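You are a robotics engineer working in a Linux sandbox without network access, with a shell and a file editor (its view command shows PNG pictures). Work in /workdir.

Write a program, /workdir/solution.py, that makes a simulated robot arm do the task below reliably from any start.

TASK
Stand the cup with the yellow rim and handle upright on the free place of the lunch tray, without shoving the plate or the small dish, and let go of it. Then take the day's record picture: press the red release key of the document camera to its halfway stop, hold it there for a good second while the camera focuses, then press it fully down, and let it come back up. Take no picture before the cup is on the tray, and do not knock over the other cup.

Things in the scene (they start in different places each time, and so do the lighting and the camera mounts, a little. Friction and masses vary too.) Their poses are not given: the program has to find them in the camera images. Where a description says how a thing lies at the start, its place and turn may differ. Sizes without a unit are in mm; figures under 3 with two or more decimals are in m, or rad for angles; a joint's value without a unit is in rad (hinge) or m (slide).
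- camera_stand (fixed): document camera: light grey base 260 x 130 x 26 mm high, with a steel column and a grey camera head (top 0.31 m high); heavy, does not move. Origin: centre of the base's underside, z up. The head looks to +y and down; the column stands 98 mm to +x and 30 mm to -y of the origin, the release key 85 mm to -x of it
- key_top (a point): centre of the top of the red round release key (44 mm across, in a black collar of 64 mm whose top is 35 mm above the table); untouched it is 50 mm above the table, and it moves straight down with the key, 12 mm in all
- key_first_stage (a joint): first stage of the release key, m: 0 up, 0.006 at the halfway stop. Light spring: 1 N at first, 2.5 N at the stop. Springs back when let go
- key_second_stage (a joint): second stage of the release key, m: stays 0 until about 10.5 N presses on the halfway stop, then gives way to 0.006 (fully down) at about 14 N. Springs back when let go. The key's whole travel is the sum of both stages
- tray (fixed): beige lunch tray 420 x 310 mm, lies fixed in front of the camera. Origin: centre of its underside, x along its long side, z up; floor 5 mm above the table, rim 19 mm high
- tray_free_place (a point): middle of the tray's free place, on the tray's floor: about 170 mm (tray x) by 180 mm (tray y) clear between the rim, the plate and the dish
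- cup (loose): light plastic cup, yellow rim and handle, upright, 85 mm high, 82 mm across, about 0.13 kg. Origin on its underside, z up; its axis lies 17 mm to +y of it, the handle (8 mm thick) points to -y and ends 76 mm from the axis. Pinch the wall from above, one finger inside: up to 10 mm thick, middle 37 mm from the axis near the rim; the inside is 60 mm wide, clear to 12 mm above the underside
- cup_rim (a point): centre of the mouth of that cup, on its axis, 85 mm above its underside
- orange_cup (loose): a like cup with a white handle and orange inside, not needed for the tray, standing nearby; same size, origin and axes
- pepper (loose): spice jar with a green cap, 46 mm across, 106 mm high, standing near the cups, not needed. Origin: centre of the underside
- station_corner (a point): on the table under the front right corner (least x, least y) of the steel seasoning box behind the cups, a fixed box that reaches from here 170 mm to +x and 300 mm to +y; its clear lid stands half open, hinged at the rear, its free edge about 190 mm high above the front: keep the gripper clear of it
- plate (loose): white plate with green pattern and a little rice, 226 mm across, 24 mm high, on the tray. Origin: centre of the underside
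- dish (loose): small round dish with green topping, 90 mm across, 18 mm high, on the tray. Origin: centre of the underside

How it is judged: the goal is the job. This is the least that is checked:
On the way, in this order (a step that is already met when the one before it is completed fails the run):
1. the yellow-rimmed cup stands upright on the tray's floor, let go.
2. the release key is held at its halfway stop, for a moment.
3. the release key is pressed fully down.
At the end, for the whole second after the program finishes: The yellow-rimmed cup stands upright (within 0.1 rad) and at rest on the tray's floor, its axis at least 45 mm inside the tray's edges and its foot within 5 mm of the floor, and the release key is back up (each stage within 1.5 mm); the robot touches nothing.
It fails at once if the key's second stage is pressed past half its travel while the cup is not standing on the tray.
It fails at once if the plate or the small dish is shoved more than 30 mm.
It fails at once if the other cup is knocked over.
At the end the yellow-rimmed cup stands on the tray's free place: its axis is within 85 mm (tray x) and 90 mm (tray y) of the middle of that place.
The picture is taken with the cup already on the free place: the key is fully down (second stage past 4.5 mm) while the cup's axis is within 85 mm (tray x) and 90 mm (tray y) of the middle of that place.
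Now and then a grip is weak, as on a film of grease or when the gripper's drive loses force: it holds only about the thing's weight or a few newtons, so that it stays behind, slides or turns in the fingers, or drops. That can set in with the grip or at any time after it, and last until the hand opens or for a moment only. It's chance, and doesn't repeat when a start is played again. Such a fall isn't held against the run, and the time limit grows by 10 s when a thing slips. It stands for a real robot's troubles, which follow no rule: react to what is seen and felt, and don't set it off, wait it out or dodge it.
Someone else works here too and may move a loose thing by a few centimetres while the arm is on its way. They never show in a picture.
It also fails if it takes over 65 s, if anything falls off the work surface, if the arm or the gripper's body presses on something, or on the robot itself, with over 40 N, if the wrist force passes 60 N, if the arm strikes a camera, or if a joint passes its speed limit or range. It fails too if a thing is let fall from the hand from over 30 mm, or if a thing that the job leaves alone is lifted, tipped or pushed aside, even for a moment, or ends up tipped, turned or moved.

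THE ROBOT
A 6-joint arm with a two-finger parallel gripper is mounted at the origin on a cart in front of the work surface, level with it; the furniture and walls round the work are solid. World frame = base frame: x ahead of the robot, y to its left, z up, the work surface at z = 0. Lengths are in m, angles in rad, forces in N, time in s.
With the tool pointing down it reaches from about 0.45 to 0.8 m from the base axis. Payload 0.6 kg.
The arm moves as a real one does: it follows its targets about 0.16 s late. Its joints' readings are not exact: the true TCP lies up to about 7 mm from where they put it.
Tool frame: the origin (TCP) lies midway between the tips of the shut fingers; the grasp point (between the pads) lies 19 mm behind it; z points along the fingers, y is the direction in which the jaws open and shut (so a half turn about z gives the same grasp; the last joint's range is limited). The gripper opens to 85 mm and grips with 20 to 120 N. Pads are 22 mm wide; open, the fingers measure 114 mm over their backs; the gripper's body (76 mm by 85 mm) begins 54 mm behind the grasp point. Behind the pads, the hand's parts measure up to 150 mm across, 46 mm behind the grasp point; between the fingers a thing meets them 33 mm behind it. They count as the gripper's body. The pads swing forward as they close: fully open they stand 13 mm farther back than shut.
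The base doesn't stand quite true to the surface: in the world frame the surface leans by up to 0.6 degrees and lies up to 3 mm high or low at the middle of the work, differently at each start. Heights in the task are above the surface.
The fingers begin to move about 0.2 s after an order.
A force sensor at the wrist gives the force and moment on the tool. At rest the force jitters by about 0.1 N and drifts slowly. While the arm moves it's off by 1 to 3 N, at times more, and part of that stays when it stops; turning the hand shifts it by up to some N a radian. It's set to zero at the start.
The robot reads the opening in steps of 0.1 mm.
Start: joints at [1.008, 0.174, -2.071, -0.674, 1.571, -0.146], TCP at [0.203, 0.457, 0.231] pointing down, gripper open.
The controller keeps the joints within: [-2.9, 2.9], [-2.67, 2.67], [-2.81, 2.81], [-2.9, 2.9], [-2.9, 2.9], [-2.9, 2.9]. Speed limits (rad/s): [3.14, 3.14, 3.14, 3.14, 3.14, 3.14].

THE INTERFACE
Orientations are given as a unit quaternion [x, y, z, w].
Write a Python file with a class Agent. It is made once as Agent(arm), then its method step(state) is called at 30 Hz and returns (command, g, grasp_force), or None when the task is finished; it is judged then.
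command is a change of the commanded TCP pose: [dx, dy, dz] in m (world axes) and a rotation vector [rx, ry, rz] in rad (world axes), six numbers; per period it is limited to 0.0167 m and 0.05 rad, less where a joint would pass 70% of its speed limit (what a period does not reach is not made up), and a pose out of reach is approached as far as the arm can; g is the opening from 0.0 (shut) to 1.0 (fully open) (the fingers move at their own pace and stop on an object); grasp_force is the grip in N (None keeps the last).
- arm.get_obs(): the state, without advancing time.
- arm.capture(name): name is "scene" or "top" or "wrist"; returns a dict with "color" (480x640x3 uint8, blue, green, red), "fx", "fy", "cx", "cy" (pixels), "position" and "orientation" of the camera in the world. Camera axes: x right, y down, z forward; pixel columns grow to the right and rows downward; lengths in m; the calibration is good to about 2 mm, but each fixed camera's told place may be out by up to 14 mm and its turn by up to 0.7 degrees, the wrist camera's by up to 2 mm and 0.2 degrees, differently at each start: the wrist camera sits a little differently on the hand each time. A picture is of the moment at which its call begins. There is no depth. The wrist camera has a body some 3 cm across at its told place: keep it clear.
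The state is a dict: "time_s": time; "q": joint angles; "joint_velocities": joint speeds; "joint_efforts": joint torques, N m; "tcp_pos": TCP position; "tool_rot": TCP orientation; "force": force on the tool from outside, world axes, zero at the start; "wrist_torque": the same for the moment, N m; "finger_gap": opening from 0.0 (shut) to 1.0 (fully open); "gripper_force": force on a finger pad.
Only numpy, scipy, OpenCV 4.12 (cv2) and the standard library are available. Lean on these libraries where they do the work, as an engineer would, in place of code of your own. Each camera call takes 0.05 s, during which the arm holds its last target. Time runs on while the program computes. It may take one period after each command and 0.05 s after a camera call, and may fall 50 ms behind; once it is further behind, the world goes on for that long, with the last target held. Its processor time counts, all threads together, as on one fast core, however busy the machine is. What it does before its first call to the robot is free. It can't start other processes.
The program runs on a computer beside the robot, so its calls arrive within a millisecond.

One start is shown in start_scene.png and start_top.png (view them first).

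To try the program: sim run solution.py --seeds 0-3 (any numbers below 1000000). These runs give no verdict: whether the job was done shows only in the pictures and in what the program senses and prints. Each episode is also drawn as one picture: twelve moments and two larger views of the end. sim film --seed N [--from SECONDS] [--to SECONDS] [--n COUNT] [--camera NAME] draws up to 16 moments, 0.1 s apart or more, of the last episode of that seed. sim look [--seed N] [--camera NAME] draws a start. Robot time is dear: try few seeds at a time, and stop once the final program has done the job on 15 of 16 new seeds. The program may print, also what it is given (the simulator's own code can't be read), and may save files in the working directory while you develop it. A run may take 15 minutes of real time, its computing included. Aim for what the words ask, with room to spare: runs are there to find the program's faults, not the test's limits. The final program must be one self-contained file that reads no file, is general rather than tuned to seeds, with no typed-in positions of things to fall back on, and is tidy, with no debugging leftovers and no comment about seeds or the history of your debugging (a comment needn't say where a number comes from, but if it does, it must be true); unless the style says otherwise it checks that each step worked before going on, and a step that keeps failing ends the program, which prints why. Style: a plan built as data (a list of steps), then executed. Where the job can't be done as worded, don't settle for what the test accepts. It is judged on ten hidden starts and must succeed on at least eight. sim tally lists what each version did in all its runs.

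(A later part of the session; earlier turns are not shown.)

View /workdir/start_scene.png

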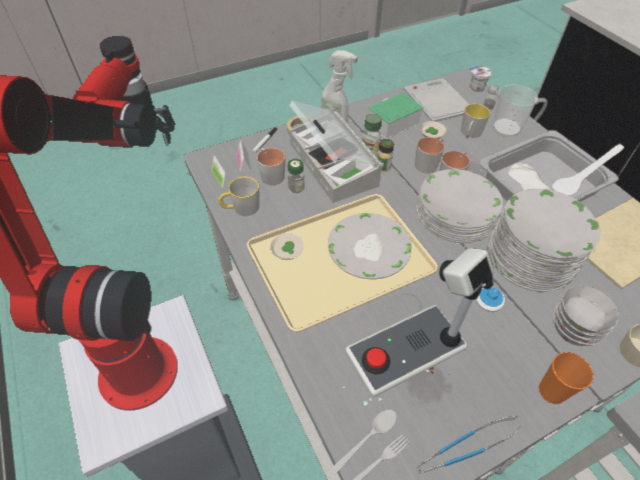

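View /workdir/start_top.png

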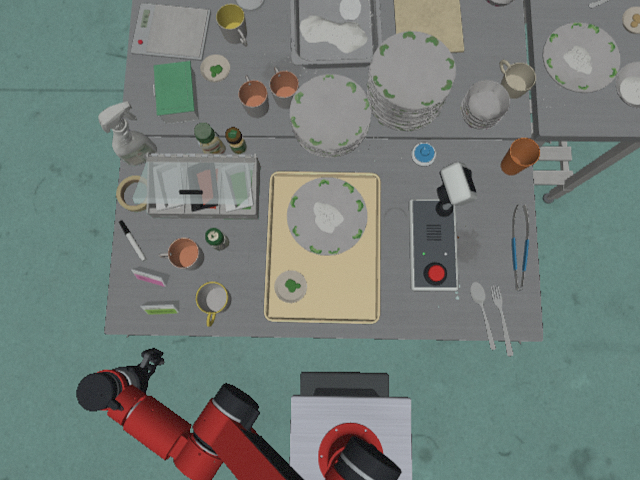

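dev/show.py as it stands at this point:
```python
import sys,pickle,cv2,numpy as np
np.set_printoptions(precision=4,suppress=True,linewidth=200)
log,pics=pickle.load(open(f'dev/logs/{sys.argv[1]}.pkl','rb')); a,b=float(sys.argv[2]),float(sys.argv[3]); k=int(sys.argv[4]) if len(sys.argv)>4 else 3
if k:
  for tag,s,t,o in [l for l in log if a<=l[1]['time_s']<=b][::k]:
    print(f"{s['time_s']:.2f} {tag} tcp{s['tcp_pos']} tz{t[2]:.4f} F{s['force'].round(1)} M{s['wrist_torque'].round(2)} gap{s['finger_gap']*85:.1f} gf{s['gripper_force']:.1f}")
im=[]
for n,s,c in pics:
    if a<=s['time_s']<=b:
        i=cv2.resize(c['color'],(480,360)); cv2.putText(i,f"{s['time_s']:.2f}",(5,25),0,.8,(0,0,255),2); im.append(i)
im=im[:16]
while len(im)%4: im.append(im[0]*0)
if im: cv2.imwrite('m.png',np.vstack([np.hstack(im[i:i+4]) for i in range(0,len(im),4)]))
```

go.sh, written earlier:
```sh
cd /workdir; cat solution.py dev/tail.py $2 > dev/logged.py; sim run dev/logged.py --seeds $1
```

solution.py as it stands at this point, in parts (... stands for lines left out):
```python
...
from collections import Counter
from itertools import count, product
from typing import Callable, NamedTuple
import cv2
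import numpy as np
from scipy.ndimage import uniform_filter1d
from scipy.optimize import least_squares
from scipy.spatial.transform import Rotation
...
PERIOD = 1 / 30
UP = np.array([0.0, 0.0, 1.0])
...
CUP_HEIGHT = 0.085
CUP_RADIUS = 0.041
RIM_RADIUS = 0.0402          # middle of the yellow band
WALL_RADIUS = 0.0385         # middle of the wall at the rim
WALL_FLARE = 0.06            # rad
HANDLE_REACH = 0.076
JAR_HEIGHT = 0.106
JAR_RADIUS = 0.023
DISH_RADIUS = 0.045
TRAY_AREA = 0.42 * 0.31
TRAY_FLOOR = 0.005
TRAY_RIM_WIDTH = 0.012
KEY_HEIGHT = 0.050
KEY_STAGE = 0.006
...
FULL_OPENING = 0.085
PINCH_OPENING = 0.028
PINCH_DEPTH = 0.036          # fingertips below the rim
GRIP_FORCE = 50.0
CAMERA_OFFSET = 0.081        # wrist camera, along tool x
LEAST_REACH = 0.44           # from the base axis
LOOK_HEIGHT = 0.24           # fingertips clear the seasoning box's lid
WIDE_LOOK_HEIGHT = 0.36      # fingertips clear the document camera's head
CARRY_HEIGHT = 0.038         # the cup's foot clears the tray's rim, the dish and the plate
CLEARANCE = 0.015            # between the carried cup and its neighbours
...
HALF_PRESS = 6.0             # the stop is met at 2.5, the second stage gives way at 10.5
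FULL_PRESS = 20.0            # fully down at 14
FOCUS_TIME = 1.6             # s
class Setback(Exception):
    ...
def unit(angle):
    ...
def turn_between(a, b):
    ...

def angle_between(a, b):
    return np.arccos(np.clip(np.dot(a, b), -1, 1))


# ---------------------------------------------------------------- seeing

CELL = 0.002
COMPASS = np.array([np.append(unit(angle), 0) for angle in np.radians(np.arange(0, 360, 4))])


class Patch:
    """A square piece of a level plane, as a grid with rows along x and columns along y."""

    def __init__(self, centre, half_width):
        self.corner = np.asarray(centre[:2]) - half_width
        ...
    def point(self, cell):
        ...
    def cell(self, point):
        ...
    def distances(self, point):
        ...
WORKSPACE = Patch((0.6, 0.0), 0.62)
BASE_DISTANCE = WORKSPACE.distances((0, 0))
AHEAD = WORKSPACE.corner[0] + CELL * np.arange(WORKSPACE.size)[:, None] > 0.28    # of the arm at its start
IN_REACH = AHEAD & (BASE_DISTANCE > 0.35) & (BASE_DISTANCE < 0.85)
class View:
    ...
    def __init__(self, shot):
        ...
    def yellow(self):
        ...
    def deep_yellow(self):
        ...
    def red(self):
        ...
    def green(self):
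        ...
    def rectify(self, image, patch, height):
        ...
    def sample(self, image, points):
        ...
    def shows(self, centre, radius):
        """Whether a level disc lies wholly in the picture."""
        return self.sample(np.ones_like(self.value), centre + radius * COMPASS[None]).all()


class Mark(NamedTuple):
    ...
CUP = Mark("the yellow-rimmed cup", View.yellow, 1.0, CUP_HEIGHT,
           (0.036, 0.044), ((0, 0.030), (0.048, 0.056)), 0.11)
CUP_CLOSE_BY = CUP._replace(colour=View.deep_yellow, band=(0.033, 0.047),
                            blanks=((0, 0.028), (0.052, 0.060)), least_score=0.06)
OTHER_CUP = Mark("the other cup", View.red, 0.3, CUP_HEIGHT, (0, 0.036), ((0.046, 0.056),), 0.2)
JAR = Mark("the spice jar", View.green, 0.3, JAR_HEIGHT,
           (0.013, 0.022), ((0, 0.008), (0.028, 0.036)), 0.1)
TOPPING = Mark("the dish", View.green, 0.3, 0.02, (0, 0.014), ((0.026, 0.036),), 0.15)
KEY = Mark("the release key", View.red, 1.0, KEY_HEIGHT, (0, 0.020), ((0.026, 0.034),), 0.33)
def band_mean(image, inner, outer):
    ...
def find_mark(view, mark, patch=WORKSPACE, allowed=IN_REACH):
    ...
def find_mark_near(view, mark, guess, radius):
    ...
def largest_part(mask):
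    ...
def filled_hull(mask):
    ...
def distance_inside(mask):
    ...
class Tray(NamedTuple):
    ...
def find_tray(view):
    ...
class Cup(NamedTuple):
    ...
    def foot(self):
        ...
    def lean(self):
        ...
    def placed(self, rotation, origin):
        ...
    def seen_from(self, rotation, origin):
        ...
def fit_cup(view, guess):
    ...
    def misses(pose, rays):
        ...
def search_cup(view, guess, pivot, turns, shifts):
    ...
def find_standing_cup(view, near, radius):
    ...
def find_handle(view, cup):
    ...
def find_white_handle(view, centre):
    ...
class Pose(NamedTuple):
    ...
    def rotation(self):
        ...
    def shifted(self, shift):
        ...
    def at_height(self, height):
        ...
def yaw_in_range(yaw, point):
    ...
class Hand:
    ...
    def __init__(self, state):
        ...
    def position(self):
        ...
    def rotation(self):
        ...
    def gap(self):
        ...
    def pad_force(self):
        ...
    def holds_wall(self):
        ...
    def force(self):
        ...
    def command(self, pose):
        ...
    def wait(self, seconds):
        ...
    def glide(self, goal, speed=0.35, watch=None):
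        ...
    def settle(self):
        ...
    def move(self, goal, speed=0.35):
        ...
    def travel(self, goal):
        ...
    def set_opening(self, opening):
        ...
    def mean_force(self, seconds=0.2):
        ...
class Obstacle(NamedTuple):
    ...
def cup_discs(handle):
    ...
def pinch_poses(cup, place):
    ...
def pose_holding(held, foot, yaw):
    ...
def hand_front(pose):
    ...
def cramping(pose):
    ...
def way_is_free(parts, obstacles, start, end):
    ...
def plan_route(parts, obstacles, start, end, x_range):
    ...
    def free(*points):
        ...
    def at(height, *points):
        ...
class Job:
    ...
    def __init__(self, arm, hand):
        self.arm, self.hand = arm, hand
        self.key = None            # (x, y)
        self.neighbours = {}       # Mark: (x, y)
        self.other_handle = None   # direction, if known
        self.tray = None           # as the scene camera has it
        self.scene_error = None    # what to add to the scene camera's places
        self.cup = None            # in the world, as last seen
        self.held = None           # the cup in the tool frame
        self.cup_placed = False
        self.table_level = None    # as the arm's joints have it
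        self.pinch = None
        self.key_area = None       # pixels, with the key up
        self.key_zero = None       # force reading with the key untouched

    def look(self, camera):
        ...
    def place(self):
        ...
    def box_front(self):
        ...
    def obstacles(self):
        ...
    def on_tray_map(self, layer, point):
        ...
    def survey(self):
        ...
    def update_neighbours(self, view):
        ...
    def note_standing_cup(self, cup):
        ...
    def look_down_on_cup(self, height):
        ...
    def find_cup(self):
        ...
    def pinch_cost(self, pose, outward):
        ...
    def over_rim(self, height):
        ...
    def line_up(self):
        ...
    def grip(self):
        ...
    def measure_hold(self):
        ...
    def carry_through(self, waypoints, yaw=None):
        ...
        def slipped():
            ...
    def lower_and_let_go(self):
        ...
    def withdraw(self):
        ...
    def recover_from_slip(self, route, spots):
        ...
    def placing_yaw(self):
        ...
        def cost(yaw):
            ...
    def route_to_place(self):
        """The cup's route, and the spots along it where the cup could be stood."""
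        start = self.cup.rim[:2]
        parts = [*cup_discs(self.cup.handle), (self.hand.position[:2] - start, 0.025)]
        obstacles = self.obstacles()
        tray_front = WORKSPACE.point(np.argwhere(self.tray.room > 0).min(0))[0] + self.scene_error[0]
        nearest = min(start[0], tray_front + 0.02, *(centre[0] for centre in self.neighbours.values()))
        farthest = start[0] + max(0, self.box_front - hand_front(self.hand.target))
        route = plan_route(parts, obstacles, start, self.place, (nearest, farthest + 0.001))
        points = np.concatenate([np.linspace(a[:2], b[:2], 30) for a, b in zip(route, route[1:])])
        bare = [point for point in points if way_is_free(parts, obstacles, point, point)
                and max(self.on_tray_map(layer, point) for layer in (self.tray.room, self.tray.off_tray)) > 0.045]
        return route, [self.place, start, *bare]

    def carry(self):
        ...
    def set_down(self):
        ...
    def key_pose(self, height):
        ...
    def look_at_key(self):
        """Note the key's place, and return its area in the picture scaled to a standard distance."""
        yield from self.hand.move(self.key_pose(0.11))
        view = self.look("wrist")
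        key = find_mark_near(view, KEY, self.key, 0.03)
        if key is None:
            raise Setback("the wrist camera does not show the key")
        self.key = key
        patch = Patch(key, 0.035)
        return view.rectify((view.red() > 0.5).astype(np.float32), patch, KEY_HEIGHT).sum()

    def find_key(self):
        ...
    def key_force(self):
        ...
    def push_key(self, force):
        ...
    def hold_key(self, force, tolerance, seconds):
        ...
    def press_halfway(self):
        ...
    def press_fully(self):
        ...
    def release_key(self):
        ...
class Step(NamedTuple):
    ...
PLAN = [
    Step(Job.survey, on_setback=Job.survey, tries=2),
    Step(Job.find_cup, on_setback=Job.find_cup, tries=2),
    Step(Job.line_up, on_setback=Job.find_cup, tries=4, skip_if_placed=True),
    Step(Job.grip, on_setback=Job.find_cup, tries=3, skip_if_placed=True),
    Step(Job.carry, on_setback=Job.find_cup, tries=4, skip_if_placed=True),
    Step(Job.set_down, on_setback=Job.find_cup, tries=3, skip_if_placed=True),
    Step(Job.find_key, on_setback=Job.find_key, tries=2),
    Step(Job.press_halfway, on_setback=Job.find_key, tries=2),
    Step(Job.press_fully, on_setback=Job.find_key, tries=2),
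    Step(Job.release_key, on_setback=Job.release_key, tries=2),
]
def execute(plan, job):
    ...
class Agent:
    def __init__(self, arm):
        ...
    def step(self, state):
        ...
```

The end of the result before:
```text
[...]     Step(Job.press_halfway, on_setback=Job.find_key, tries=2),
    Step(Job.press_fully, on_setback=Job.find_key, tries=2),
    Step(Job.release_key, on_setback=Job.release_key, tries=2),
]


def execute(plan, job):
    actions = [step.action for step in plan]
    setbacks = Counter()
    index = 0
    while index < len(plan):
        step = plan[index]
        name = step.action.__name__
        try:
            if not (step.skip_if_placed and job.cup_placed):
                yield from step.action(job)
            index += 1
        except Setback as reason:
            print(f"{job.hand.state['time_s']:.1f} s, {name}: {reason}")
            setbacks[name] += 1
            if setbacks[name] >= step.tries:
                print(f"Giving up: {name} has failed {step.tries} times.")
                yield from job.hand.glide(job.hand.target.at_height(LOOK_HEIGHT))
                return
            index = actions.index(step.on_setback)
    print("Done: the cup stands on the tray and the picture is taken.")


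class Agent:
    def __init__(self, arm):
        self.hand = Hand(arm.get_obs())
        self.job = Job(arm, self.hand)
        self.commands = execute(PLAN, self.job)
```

```bash
cd /workdir; python3 - <<'E'
exec(open('dev/ed.py').read())
sub("        start = self.cup.rim[:2]\n","        start = self.cup.foot[:2]\n")
sub("        return route, [self.place, start, *bare]","        if self.cup.lean < 0.15:      # it stood flat where it was picked up\n            bare.append(start)\n        return route, [self.place, *bare]")
sub("self.key_area = None       # pixels, with the key up","self.key_area = None       # as it looks with the key up")
sub("and return its area in the picture scaled to a standard distance.","and return its apparent area, which is less if the key is down.")
E
sim run solution.py --seeds 100-107
```

```text
seed 100: ran (33.87 s, 0.15 s of it while the program computed)
  peaks (forces smoothed over 0.04 s; joint_speed as a share of its limit): {'wrist_N': 25.74, 'joint_speed': 0.49}
  printed:
    Done: the cup stands on the tray and the picture is taken.
seed 101: ran (35.83 s, 0.15 s of it while the program computed)
  peaks (forces smoothed over 0.04 s; joint_speed as a share of its limit): {'wrist_N': 25.46, 'joint_speed': 0.42}
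  printed:
    Done: the cup stands on the tray and the picture is taken.
seed 102: ran (21.5 s, 0.15 s of it while the program computed)
  peaks (forces smoothed over 0.04 s; joint_speed as a share of its limit): {'wrist_N': 1.36, 'joint_speed': 0.32}; upsets: ['cup was moved 26 mm at 6.8 s']
  printed:
    8.4 s, line_up: something has been moved
    12.0 s, line_up: something has been moved
    15.7 s, line_up: something has been moved
    19.4 s, line_up: something has been moved
    Giving up: line_up has failed 4 times.
seed 103: ran (35.01 s, 0.16 s of it while the program computed)
  peaks (forces smoothed over 0.04 s; joint_speed as a share of its limit): {'wrist_N': 25.26, 'joint_speed': 0.3}; upsets: ['cup was moved 18 mm at 6.7 s']
  printed:
    Done: the cup stands on the tray and the picture is taken.
seed 104: ran (33.52 s, 0.12 s of it while the program computed)
  peaks (forces smoothed over 0.04 s; joint_speed as a share of its limit): {'wrist_N': 26.15, 'joint_speed': 0.49}
  printed:
    Done: the cup stands on the tray and the picture is taken.
seed 105: ran (37.07 s, 0.17 s of it while the program computed)
  peaks (forces smoothed over 0.04 s; joint_speed as a share of its limit): {'wrist_N': 25.47, 'joint_speed': 0.5}; upsets: ['cup was moved 29 mm at 8.4 s']
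  printed:
    9.0 s, line_up: something has been moved
    Done: the cup stands on the tray and the picture is taken.
seed 106: ran (37.47 s, 0.15 s of it while the program computed)
  peaks (forces smoothed over 0.04 s; joint_speed as a share of its limit): {'wrist_N': 26.08, 'joint_speed': 0.51}
  printed:
    Done: the cup stands on the tray and the picture is taken.
seed 107: ran (35.83 s, 0.24 s of it while the program computed)
  peaks (forces smoothed over 0.04 s; joint_speed as a share of its limit): {'wrist_N': 24.71, 'joint_speed': 0.47}
  printed:
    Done: the cup stands on the tray and the picture is taken.
seed 100 drawn, picture: /workdir/pics/film_48_100.png
seed 101 drawn, picture: /workdir/pics/film_48_101.png
seed 102 drawn, picture: /workdir/pics/film_48_102.png
seed 103 drawn, picture: /workdir/pics/film_48_103.png
seed 104 drawn, picture: /workdir/pics/film_48_104.png
seed 105 drawn, picture: /workdir/pics/film_48_105.png
seed 106 drawn, picture: /workdir/pics/film_48_106.png
seed 107 drawn, picture: /workdir/pics/film_48_107.png
8 run
```

```bash
cd /workdir; n=$(bash dev/go.sh 102 | grep -o 'logs/[0-9]*' | cut -d/ -f2); echo $n; python3 dev/show.py $n 5 16 0; cat > dev/t10.py <<'E'
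import sys; sys.path.insert(0,'.')
from solution import *; import pickle
np.set_printoptions(precision=4,suppress=True,linewidth=200)
log,pics=pickle.load(open(f'dev/logs/{sys.argv[1]}.pkl','rb'))
for n,s,c in pics:
    if n!='wrist' or s['time_s']<5: continue
    v=View(c); r=find_standing_cup(v,Cup(s['tcp_pos'],UP,UP),.25)
    o=[find_mark_near(v,m,s['tcp_pos'],.25) for m in(OTHER_CUP,JAR)]
    print(round(s['time_s'],1),r and r[:2],o,[x is not None and bool(v.shows(np.append(x,m.height),m.band[1]+.012)) for x,m in zip(o,(OTHER_CUP,JAR))])
E
python3 dev/t10.py $n
```

View /workdir/m.png

```text
16679256
6.5 (array([0.4209, 0.3147, 0.0768]), array([0.0132, 0.004 , 0.9999])) [None, array([0.3438, 0.3665])] [False, True]
8.4 (array([0.3972, 0.3232, 0.0778]), array([ 0.0202, -0.0117,  0.9997])) [None, None] [False, False]
10.2 (array([0.3967, 0.3228, 0.0766]), array([ 0.0392, -0.0173,  0.9991])) [None, array([0.346 , 0.3651])] [False, True]
12.0 (array([0.397 , 0.323 , 0.0777]), array([ 0.0238, -0.0127,  0.9996])) [None, array([0.358 , 0.3555])] [False, True]
13.8 (array([0.3965, 0.3225, 0.077 ]), array([ 0.0101, -0.0239,  0.9997])) [None, array([0.3418, 0.3673])] [False, True]
15.7 (array([0.3971, 0.323 , 0.0778]), array([ 0.0222, -0.0123,  0.9997])) [None, array([0.3579, 0.3552])] [False, True]
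17.5 (array([0.3965, 0.3225, 0.077 ]), array([ 0.0114, -0.0183,  0.9998])) [None, array([0.3416, 0.367 ])] [False, True]
19.4 (array([0.3971, 0.323 , 0.0778]), array([ 0.0231, -0.0113,  0.9997])) [None, array([0.358 , 0.3553])] [False, True]
```

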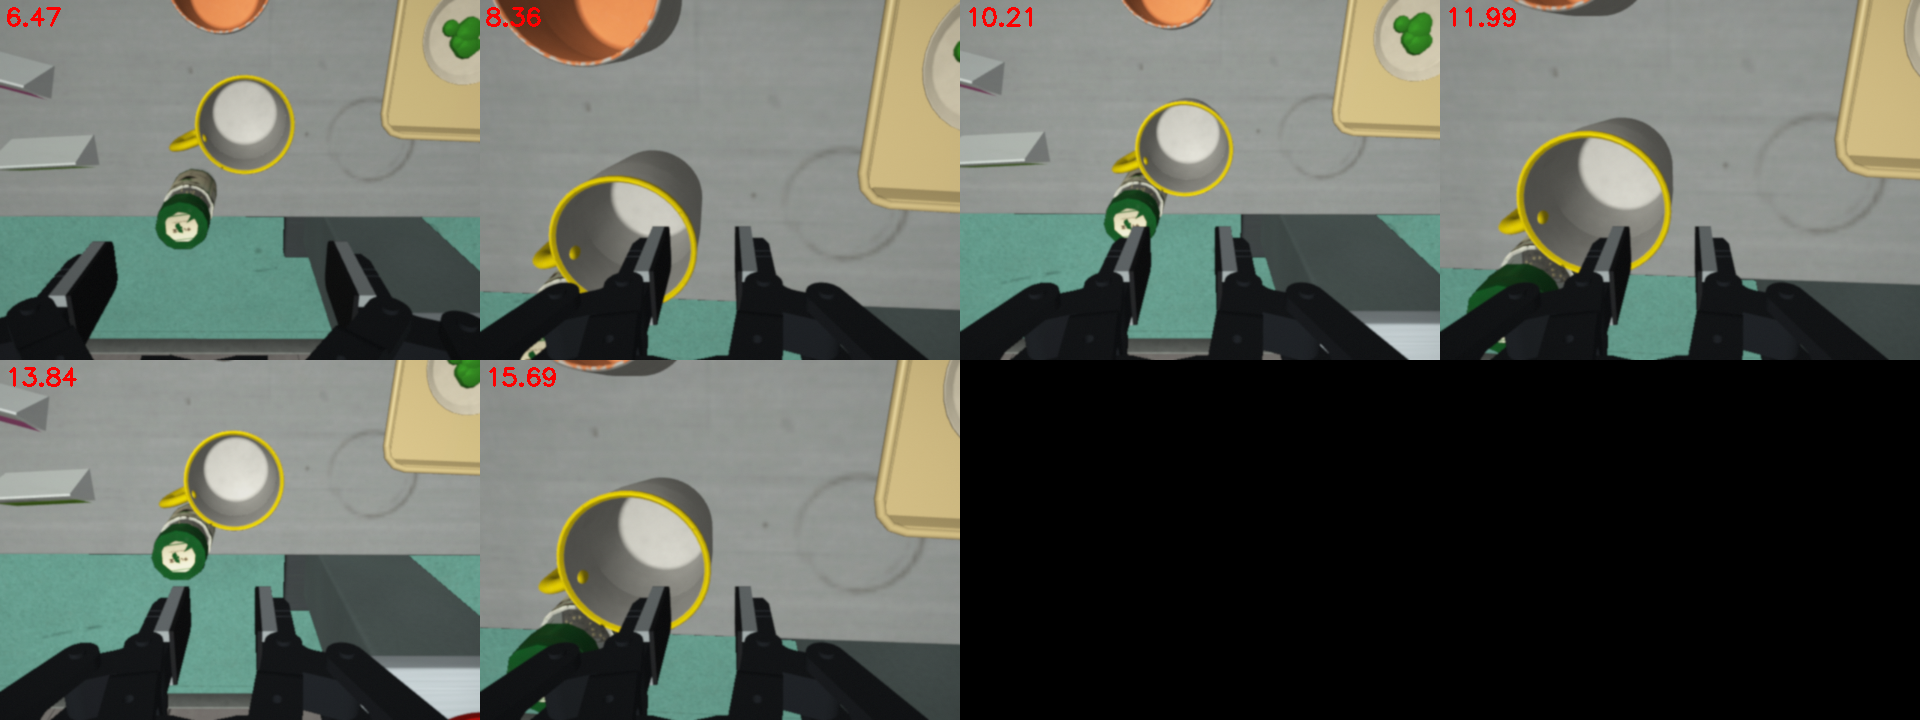

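```bash
cd /workdir; python3 - <<'E'
exec(open('dev/ed.py').read())
sub('''        """Whether a level disc lies wholly in the picture."""
        return self.sample(np.ones_like(self.value), centre''','''        """Whether a level disc lies wholly in the part of a wrist picture that the fingers leave free."""
        return self.sample(np.ones_like(self.value[:FINGER_ROW]), centre''')
sub("CELL = 0.002\n","CELL = 0.002\nFINGER_ROW = 300             # the fingers fill the wrist picture from about here down\n")
sub("        start = self.cup.foot[:2]\n","        stood_flat = self.cup.lean < 0.15\n        start = (self.cup.rim if stood_flat else self.cup.foot)[:2]     # the point that rises straight up\n")
sub("        if self.cup.lean < 0.15:      # it stood flat where it was picked up\n","        if stood_flat:\n")
E
sim run solution.py --seeds 102,200-207 | grep -v drawn
```

```text
seed 102: ran (39.78 s, 0.15 s of it while the program computed)
  peaks (forces smoothed over 0.04 s; joint_speed as a share of its limit): {'wrist_N': 24.76, 'joint_speed': 0.49}; upsets: ['cup was moved 26 mm at 6.8 s']
  printed:
    8.4 s, line_up: something has been moved
    Done: the cup stands on the tray and the picture is taken.
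seed 200: ran (34.64 s, 0.17 s of it while the program computed)
  peaks (forces smoothed over 0.04 s; joint_speed as a share of its limit): {'wrist_N': 26.38, 'joint_speed': 0.3}
  printed:
    Done: the cup stands on the tray and the picture is taken.
seed 201: ran (36.37 s, 0.15 s of it while the program computed)
  peaks (forces smoothed over 0.04 s; joint_speed as a share of its limit): {'wrist_N': 24.75, 'joint_speed': 0.41}
  printed:
    Done: the cup stands on the tray and the picture is taken.
seed 202: ran (36.53 s, 0.16 s of it while the program computed)
  peaks (forces smoothed over 0.04 s; joint_speed as a share of its limit): {'wrist_N': 24.85, 'joint_speed': 0.43}
  printed:
    Done: the cup stands on the tray and the picture is taken.
seed 203: ran (36.56 s, 0.07 s of it while the program computed)
  peaks (forces smoothed over 0.04 s; joint_speed as a share of its limit): {'wrist_N': 25.94, 'joint_speed': 0.53}; upsets: ['cup was moved 23 mm at 8.6 s']
  printed:
    9.1 s, line_up: something has been moved
    Done: the cup stands on the tray and the picture is taken.
seed 204: ran (36.65 s, 0.08 s of it while the program computed)
  peaks (forces smoothed over 0.04 s; joint_speed as a share of its limit): {'wrist_N': 25.84, 'joint_speed': 0.42}
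  printed:
    Done: the cup stands on the tray and the picture is taken.
seed 205: ran (46.93 s, 0.17 s of it while the program computed)
  peaks (forces smoothed over 0.04 s; joint_speed as a share of its limit): {'wrist_N': 25.73, 'joint_speed': 0.38}; upsets: ['cup was moved 21 mm at 9.4 s']
  printed:
    10.1 s, line_up: something has been moved
    18.2 s, carry: the cup slipped in the fingers
    Done: the cup stands on the tray and the picture is taken.
seed 206: ran (40.54 s, 0.23 s of it while the program computed)
  peaks (forces smoothed over 0.04 s; joint_speed as a share of its limit): {'wrist_N': 24.15, 'joint_speed': 0.41}; upsets: ['cup was moved 22 mm at 9.5 s']
  printed:
    10.0 s, line_up: something has been moved
    Done: the cup stands on the tray and the picture is taken.
seed 207: ran (32.82 s, 0.21 s of it while the program computed)
  peaks (forces smoothed over 0.04 s; joint_speed as a share of its limit): {'wrist_N': 25.12, 'joint_speed': 0.32}; upsets: ['cup was moved 16 mm at 6.2 s']
  printed:
    Done: the cup stands on the tray and the picture is taken.
9 run
```

```bash
cd /workdir; sim run solution.py --seeds 208-215 | grep -v drawn; python3 - <<'E'
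import glob,cv2,numpy as np
f=lambda s:sorted(glob.glob(f'pics/film_*_{s}.png'),key=lambda n:int(n.split('_')[1]))[-1]
T=[]
for s in range(200,216):
    a=cv2.imread(f(s)); top=a[675:,600:]; 
    t=cv2.resize(top[110:350,80:520],(462,252)); cv2.putText(t,str(s),(5,245),0,.7,(0,255,255),2); T.append(t)
cv2.imwrite('m.png',np.vstack([np.hstack(T[i:i+4]) for i in range(0,16,4)]))
E
for s in $(seq 200 215); do f=$(sim look --seed $s --camera top | awk '{print $2}'); mv $f dev/st/top_$s.png; done
python3 - <<'E'
import glob,cv2,numpy as np
f=lambda s:sorted(glob.glob(f'/workdir/pics/film_*_{s}.png'),key=lambda n:int(n.split('_')[1]))[-1]
T=[]
for s in range(200,216):
    e=cv2.imread(f(s))[675:,600:]; b=cv2.resize(cv2.imread(f'/workdir/dev/st/top_{s}.png'),e.shape[1::-1],interpolation=cv2.INTER_AREA)
    d=cv2.absdiff(cv2.GaussianBlur(e,(0,0),1),cv2.GaussianBlur(b,(0,0),1)).max(2)
    t=cv2.addWeighted(e,.35,cv2.cvtColor(np.clip(d*5.,0,255).astype(np.uint8),cv2.COLOR_GRAY2BGR),1,0)
    t=cv2.resize(t[110:350,80:520],(462,252)); cv2.putText(t,str(s),(5,245),0,.7,(0,255,255),2); T.append(t)
cv2.imwrite('/workdir/m2.png',np.vstack([np.hstack(T[i:i+4]) for i in range(0,16,4)]))
E
```

View /workdir/m.png

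View /workdir/m2.png

```text
seed 208: ran (43.48 s, 0.23 s of it while the program computed)
  peaks (forces smoothed over 0.04 s; joint_speed as a share of its limit): {'wrist_N': 26.41, 'joint_speed': 0.4}
  printed:
    15.0 s, carry: the cup slipped in the fingers
    Done: the cup stands on the tray and the picture is taken.
seed 209: ran (36.55 s, 0.17 s of it while the program computed)
  peaks (forces smoothed over 0.04 s; joint_speed as a share of its limit): {'wrist_N': 25.79, 'joint_speed': 0.4}
  printed:
    Done: the cup stands on the tray and the picture is taken.
seed 210: ran (38.06 s, 0.17 s of it while the program computed)
  peaks (forces smoothed over 0.04 s; joint_speed as a share of its limit): {'wrist_N': 25.61, 'joint_speed': 0.37}; upsets: ['cup was moved 23 mm at 8.9 s']
  printed:
    9.5 s, line_up: something has been moved
    Done: the cup stands on the tray and the picture is taken.
seed 211: ran (49.48 s, 0.18 s of it while the program computed)
  peaks (forces smoothed over 0.04 s; joint_speed as a share of its limit): {'wrist_N': 24.74, 'joint_speed': 0.42}; upsets: ['cup was moved 22 mm at 9.7 s']
  printed:
    10.7 s, line_up: something has been moved
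    19.6 s, carry: the cup slipped in the fingers
    Done: the cup stands on the tray and the picture is taken.
seed 212: ran (33.77 s, 0.15 s of it while the program computed)
  peaks (forces smoothed over 0.04 s; joint_speed as a share of its limit): {'wrist_N': 25.44, 'joint_speed': 0.35}
  printed:
    Done: the cup stands on the tray and the picture is taken.
seed 213: ran (35.35 s, 0.17 s of it while the program computed)
  peaks (forces smoothed over 0.04 s; joint_speed as a share of its limit): {'wrist_N': 25.04, 'joint_speed': 0.38}
  printed:
    Done: the cup stands on the tray and the picture is taken.
seed 214: ran (40.36 s, 0.12 s of it while the program computed)
  peaks (forces smoothed over 0.04 s; joint_speed as a share of its limit): {'wrist_N': 25.67, 'joint_speed': 0.38}; upsets: ['cup was moved 24 mm at 8.3 s']
  printed:
    10.1 s, line_up: something has been moved
    Done: the cup stands on the tray and the picture is taken.
seed 215: ran (33.92 s, 0.07 s of it while the program computed)
  peaks (forces smoothed over 0.04 s; joint_speed as a share of its limit): {'wrist_N': 26.69, 'joint_speed': 0.35}; upsets: ['cup was moved 25 mm at 5.8 s']
  printed:
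    Done: the cup stands on the tray and the picture is taken.
8 run
```

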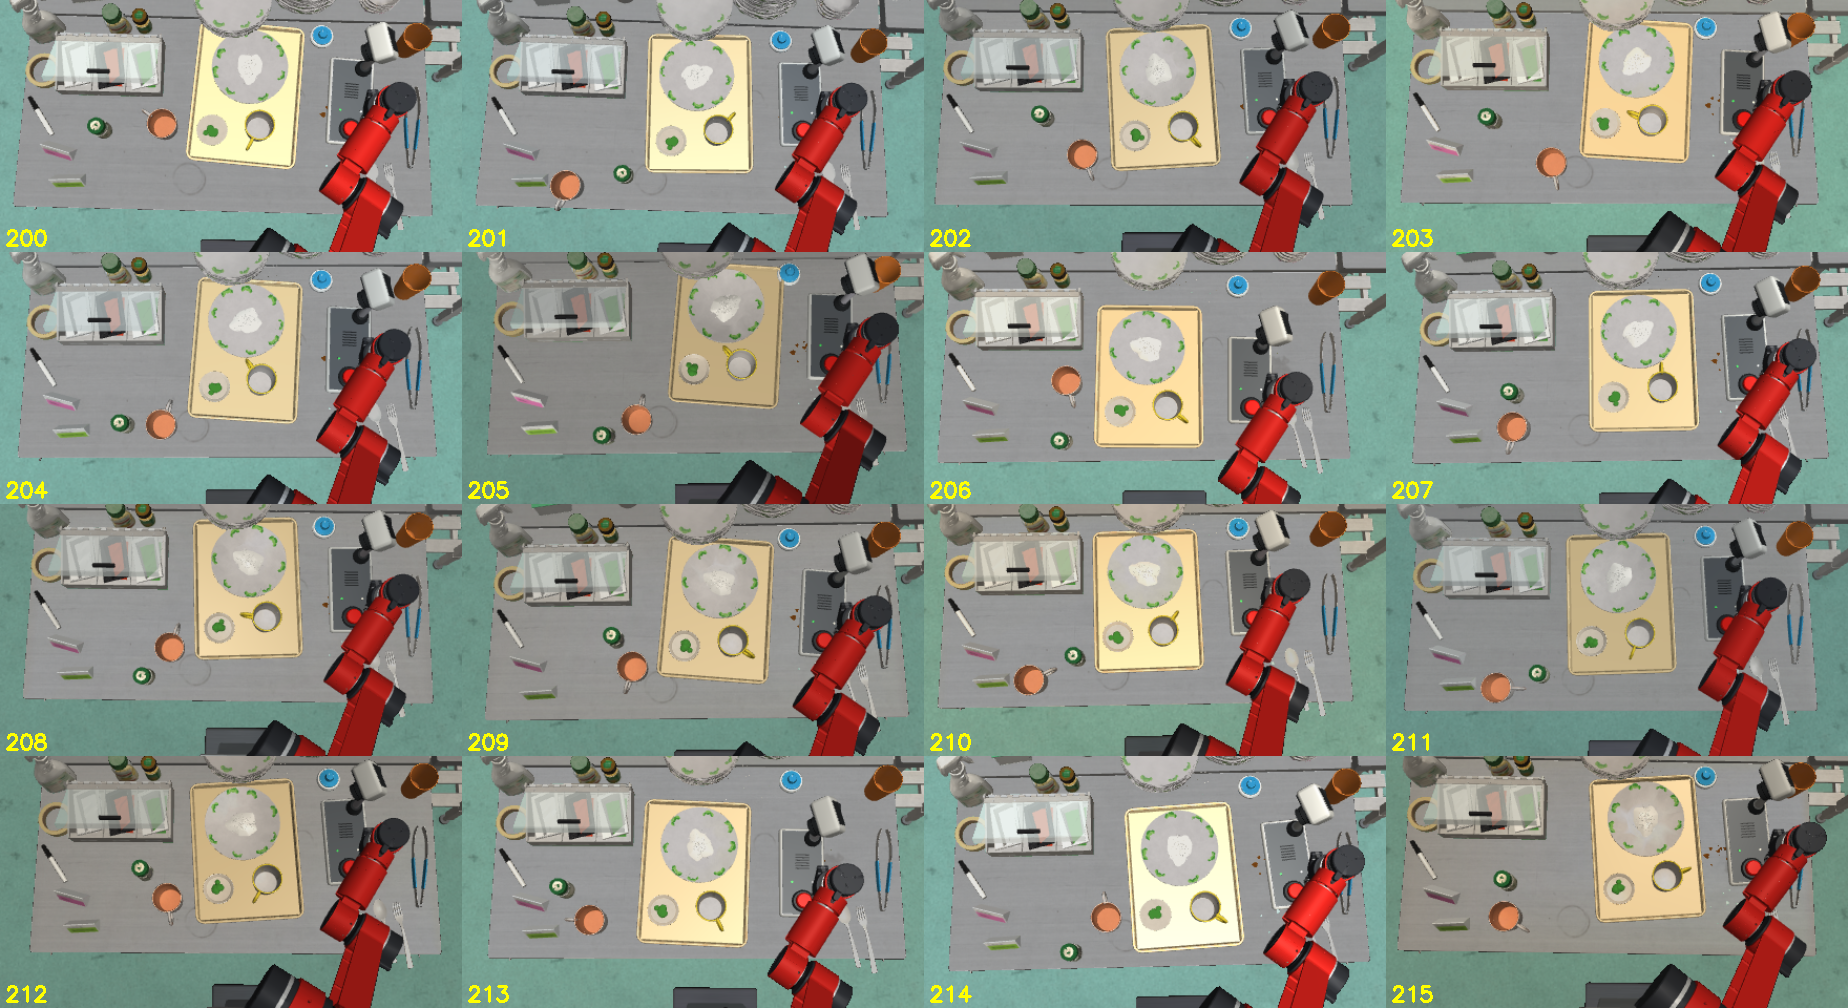

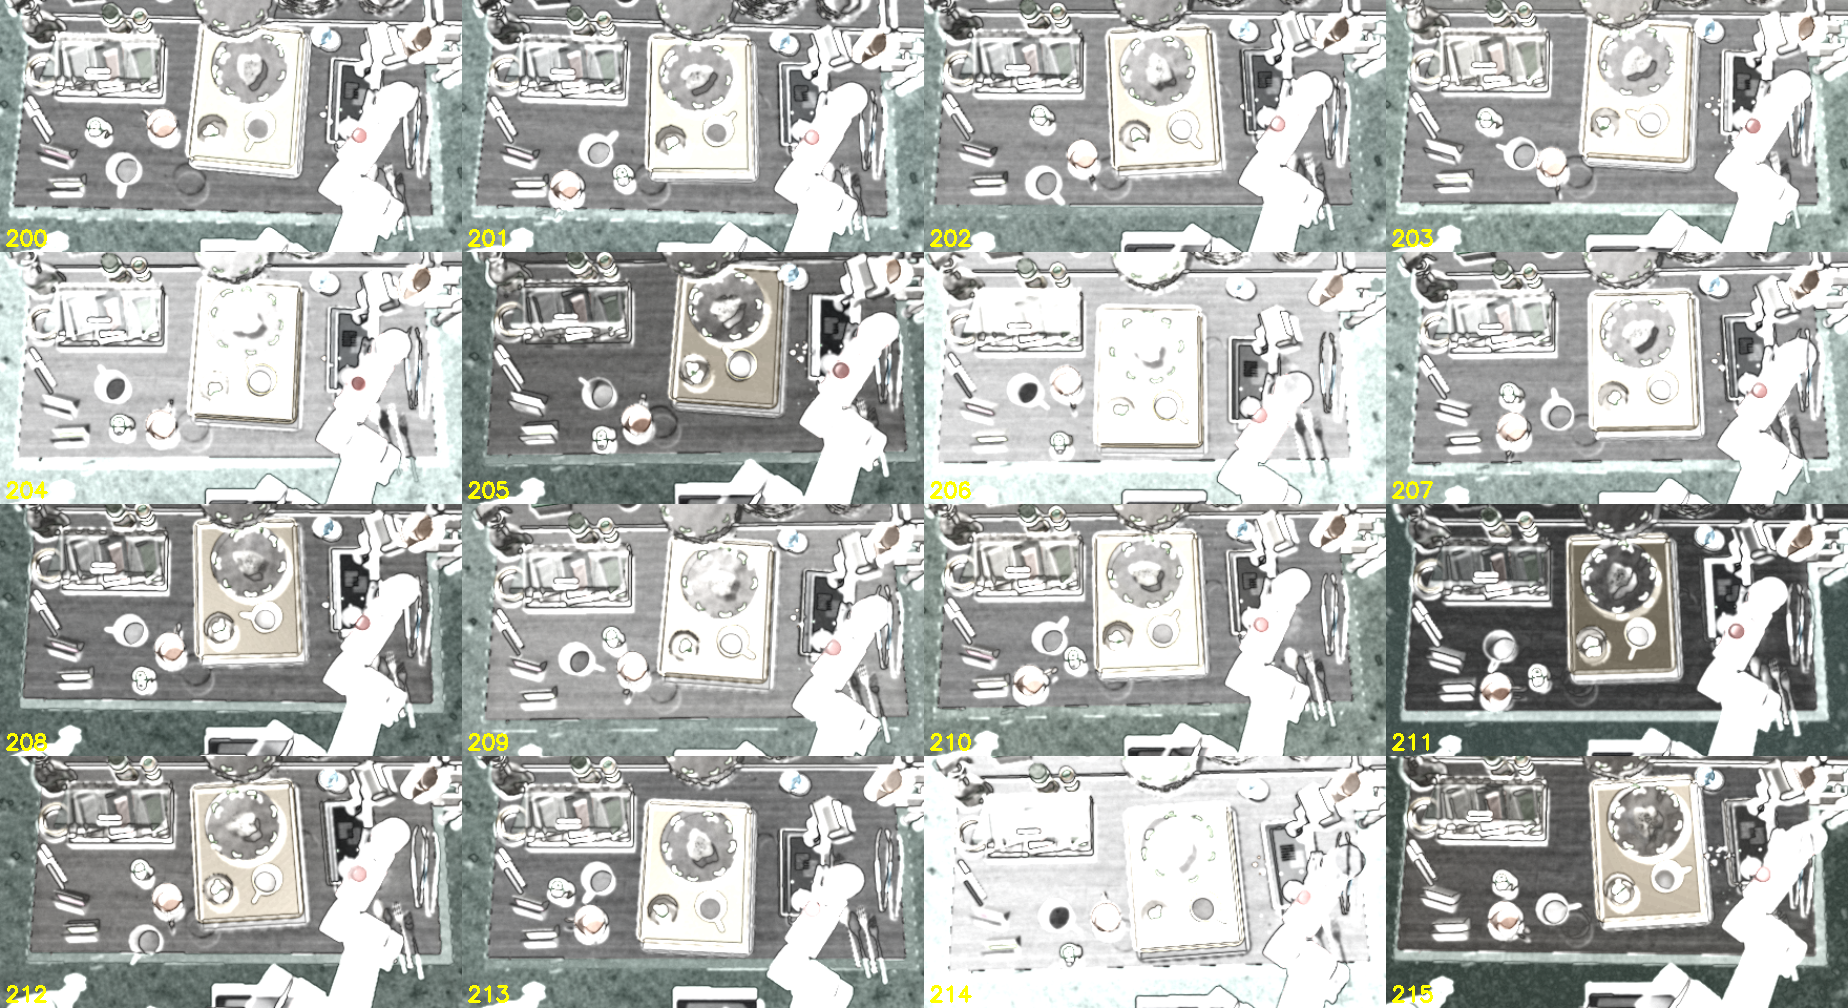

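```bash
cd /workdir; python3 - <<'E'
import glob,cv2,numpy as np,pickle,sys
sys.path.insert(0,'.'); from solution import *
l,p=pickle.load(open('dev/p1.pkl','rb'))
f=lambda s:sorted(glob.glob(f'pics/film_*_{s}.png'),key=lambda n:int(n.split('_')[1]))[-1]
sift=cv2.SIFT_create()
for s in [102,*range(200,216)]:
    try: b=cv2.imread(f'dev/st/top_{s}.png'); assert b is not None
    except AssertionError: continue
    e=cv2.imread(f(s))[675:,600:]
    k1,d1=sift.detectAndCompute(e,None); k2,d2=sift.detectAndCompute(b,None)
    m=[a for a,c in cv2.BFMatcher().knnMatch(d1,d2,2) if a.distance<.7*c.distance]
    H,_=cv2.findHomography(np.float32([k1[a.queryIdx].pt for a in m]),np.float32([k2[a.trainIdx].pt for a in m]),cv2.RANSAC,1.5)
    V=[View({**p['start_top'][0],'color':i}) for i in (b,cv2.warpPerspective(e,H,(640,480)))]
    out=[]
    for mk in (OTHER_CUP,JAR,TOPPING):
        al=IN_REACH if mk is not TOPPING else IN_REACH&(WORKSPACE.distances((.5,.08))<.13)
        a=find_mark(V[0],mk,allowed=al); c=find_mark_near(V[1],mk,a,.05); out.append(round(1e3*float(np.linalg.norm(a-c)),1))
    print(s,out)
E
sim tally | tail -30; grep -n "print\|seed" solution.py; awk 'length>120' solution.py; wc -l solution.py
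```

```text
200 [0.0, 0.0, 0.0]
201 [0.0, 0.0, 0.0]
202 [0.0, 0.0, 2.0]
203 [2.0, 0.0, 0.0]
204 [2.0, 2.0, 0.0]
205 [0.0, 0.0, 0.0]
206 [0.0, 2.0, 0.0]
207 [0.0, 2.0, 2.8]
208 [0.0, 0.0, 0.0]
209 [2.0, 0.0, 2.8]
210 [0.0, 2.0, 0.0]
211 [0.0, 0.0, 2.0]
212 [0.0, 2.0, 0.0]
213 [0.0, 0.0, 2.0]
214 [2.0, 0.0, 4.0]
215 [0.0, 2.0, 0.0]
version 1, dev/probe0.py: 1 runs, on seeds 0; peak wrist force 0 N, highest fall 0 mm, largest shift of a thing to be left alone 0 mm
version 2, dev/probe1.py: 1 runs, on seeds 0; peak wrist force 1 N, highest fall 0 mm, largest shift of a thing to be left alone 0 mm
version 3, dev/logged.py: 2 runs, on seeds 0-1; peak wrist force 29 N, highest fall 61 mm, largest shift of a thing to be left alone 13 mm
version 4, dev/logged.py: 4 runs, on seeds 1-4; peak wrist force 2 N, highest fall 0 mm, largest shift of a thing to be left alone 0 mm
version 5, dev/logged.py: 4 runs, on seeds 1-4; peak wrist force 26 N, highest fall 0 mm, largest shift of a thing to be left alone 1 mm
version 6, dev/logged.py: 8 runs, on seeds 5-12; peak wrist force 26 N, highest fall 0 mm, largest shift of a thing to be left alone 0 mm
version 7, dev/logged.py: 6 runs, on seeds 4-9; peak wrist force 14 N, highest fall 3 mm, largest shift of a thing to be left alone 10 mm
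version 8, dev/logged.py: 8 runs, on seeds 1-7,10; peak wrist force 12 N, highest fall 8 mm, largest shift of a thing to be left alone 37 mm
version 9, dev/logged.py: 6 runs, on seeds 1-4,6,10; peak wrist force 14 N, highest fall 68 mm, largest shift of a thing to be left alone 62 mm
version 10, solution.py: 8 runs, on seeds 100-107; peak wrist force 26 N, highest fall 0 mm, largest shift of a thing to be left alone 0 mm
version 11, dev/logged.py: 1 runs, on seeds 102; peak wrist force 1 N, highest fall 0 mm, largest shift of a thing to be left alone 0 mm
version 12, solution.py as it stands: 17 runs, on seeds 102,200-215; peak wrist force 27 N, highest fall 0 mm, largest shift of a thing to be left alone 2 mm
890:            print(f"{job.hand.state['time_s']:.1f} s, {name}: {reason}")
893:                print(f"Giving up: {name} has failed {step.tries} times.")
897:    print("Done: the cup stands on the tray and the picture is taken.")
911 solution.py
[ WARN:0@0.325] global loadsave.cpp:275 findDecoder imread_('dev/st/top_102.png'): can't open/read file: check file path/integrity
```

```bash
cd /workdir; python3 - <<'E'
import cv2,numpy as np,pickle,sys,glob
sys.path.insert(0,'.'); from solution import *
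runs={'v7':(26,dict(zip((4,5,6,7,8,9),'15938051 15956918 15950884 15938752 15982794 15989019'.split()))),
'v8':(34,dict(zip((1,2,3,4,5,6,7,10),'16037226 16047277 16046345 16045463 16073251 16077860 16083012 16087958'.split()))),
'v9':(40,dict(zip((1,2,3,4,6,10),'16155583 16166192 16182632 16163760 16188678 16184761'.split())))}
sift=cv2.SIFT_create(); T=[]
for v,(n,d) in runs.items():
  for s,name in d.items():
    log,pics=pickle.load(open(f'dev/logs/{name}.pkl','rb')); c=pics[0][2]; b=c['color']
    V0=View(c); tray=find_tray(View(pics[1][2])); dish0=find_mark(View(pics[1][2]),TOPPING,allowed=distance_inside(tray.off_tray==0)>.03)
    err={}
    # dish and neighbours as the wrist camera saw them over time
    out={}
    for mk,g in ((TOPPING,dish0),(OTHER_CUP,find_mark(V0,OTHER_CUP)),(JAR,find_mark(V0,JAR))):
        seen=[]
        for k,st,cc in pics:
            if k=='wrist' and (st['tcp_pos'][2]>.17 or mk is TOPPING):
                w=View(cc); x=find_mark_near(w,mk,g,.085)
                if x is not None and w.shows(np.append(x,mk.height),.02): seen.append((st['time_s'],x))
        out[mk.name]=(round(seen[0][0]),round(seen[-1][0]),round(1e3*np.linalg.norm(seen[-1][1]-seen[0][1]))) if seen else None
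    print(v,s,out)
E
```

```text
v7 4 {'the dish': (7, 19, 0), 'the other cup': (7, 7, 0), 'the spice jar': None}
v7 5 {'the dish': (14, 34, 4), 'the other cup': None, 'the spice jar': (20, 20, 0)}
v7 6 {'the dish': (13, 30, 6), 'the other cup': None, 'the spice jar': None}
v7 7 {'the dish': (6, 20, 14), 'the other cup': (6, 6, 0), 'the spice jar': None}
v7 8 {'the dish': (32, 32, 0), 'the other cup': None, 'the spice jar': None}
v7 9 {'the dish': (22, 32, 0), 'the other cup': (7, 7, 0), 'the spice jar': (11, 11, 0)}
v8 1 {'the dish': (7, 21, 20), 'the other cup': None, 'the spice jar': (7, 7, 0)}
v8 2 {'the dish': (29, 29, 3), 'the other cup': (7, 23, 9), 'the spice jar': None}
v8 3 {'the dish': (16, 24, 0), 'the other cup': None, 'the spice jar': None}
v8 4 {'the dish': (7, 23, 6), 'the other cup': (7, 7, 0), 'the spice jar': None}
v8 5 {'the dish': (14, 19, 2), 'the other cup': None, 'the spice jar': None}
v8 6 {'the dish': (13, 28, 20), 'the other cup': None, 'the spice jar': None}
v8 7 {'the dish': (6, 13, 6), 'the other cup': (6, 6, 0), 'the spice jar': None}
v8 10 {'the dish': (16, 27, 41), 'the other cup': (8, 8, 0), 'the spice jar': (8, 8, 0)}
v9 1 {'the dish': (7, 21, 6), 'the other cup': None, 'the spice jar': (7, 7, 0)}
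v9 2 {'the dish': (26, 26, 2), 'the other cup': (7, 21, 11), 'the spice jar': None}
v9 3 {'the dish': (16, 36, 61), 'the other cup': None, 'the spice jar': None}
v9 4 {'the dish': (7, 31, 4), 'the other cup': (7, 7, 0), 'the spice jar': None}
v9 6 {'the dish': (13, 30, 11), 'the other cup': None, 'the spice jar': None}
v9 10 {'the dish': (16, 21, 4), 'the other cup': (8, 8, 0), 'the spice jar': (8, 8, 0)}
```

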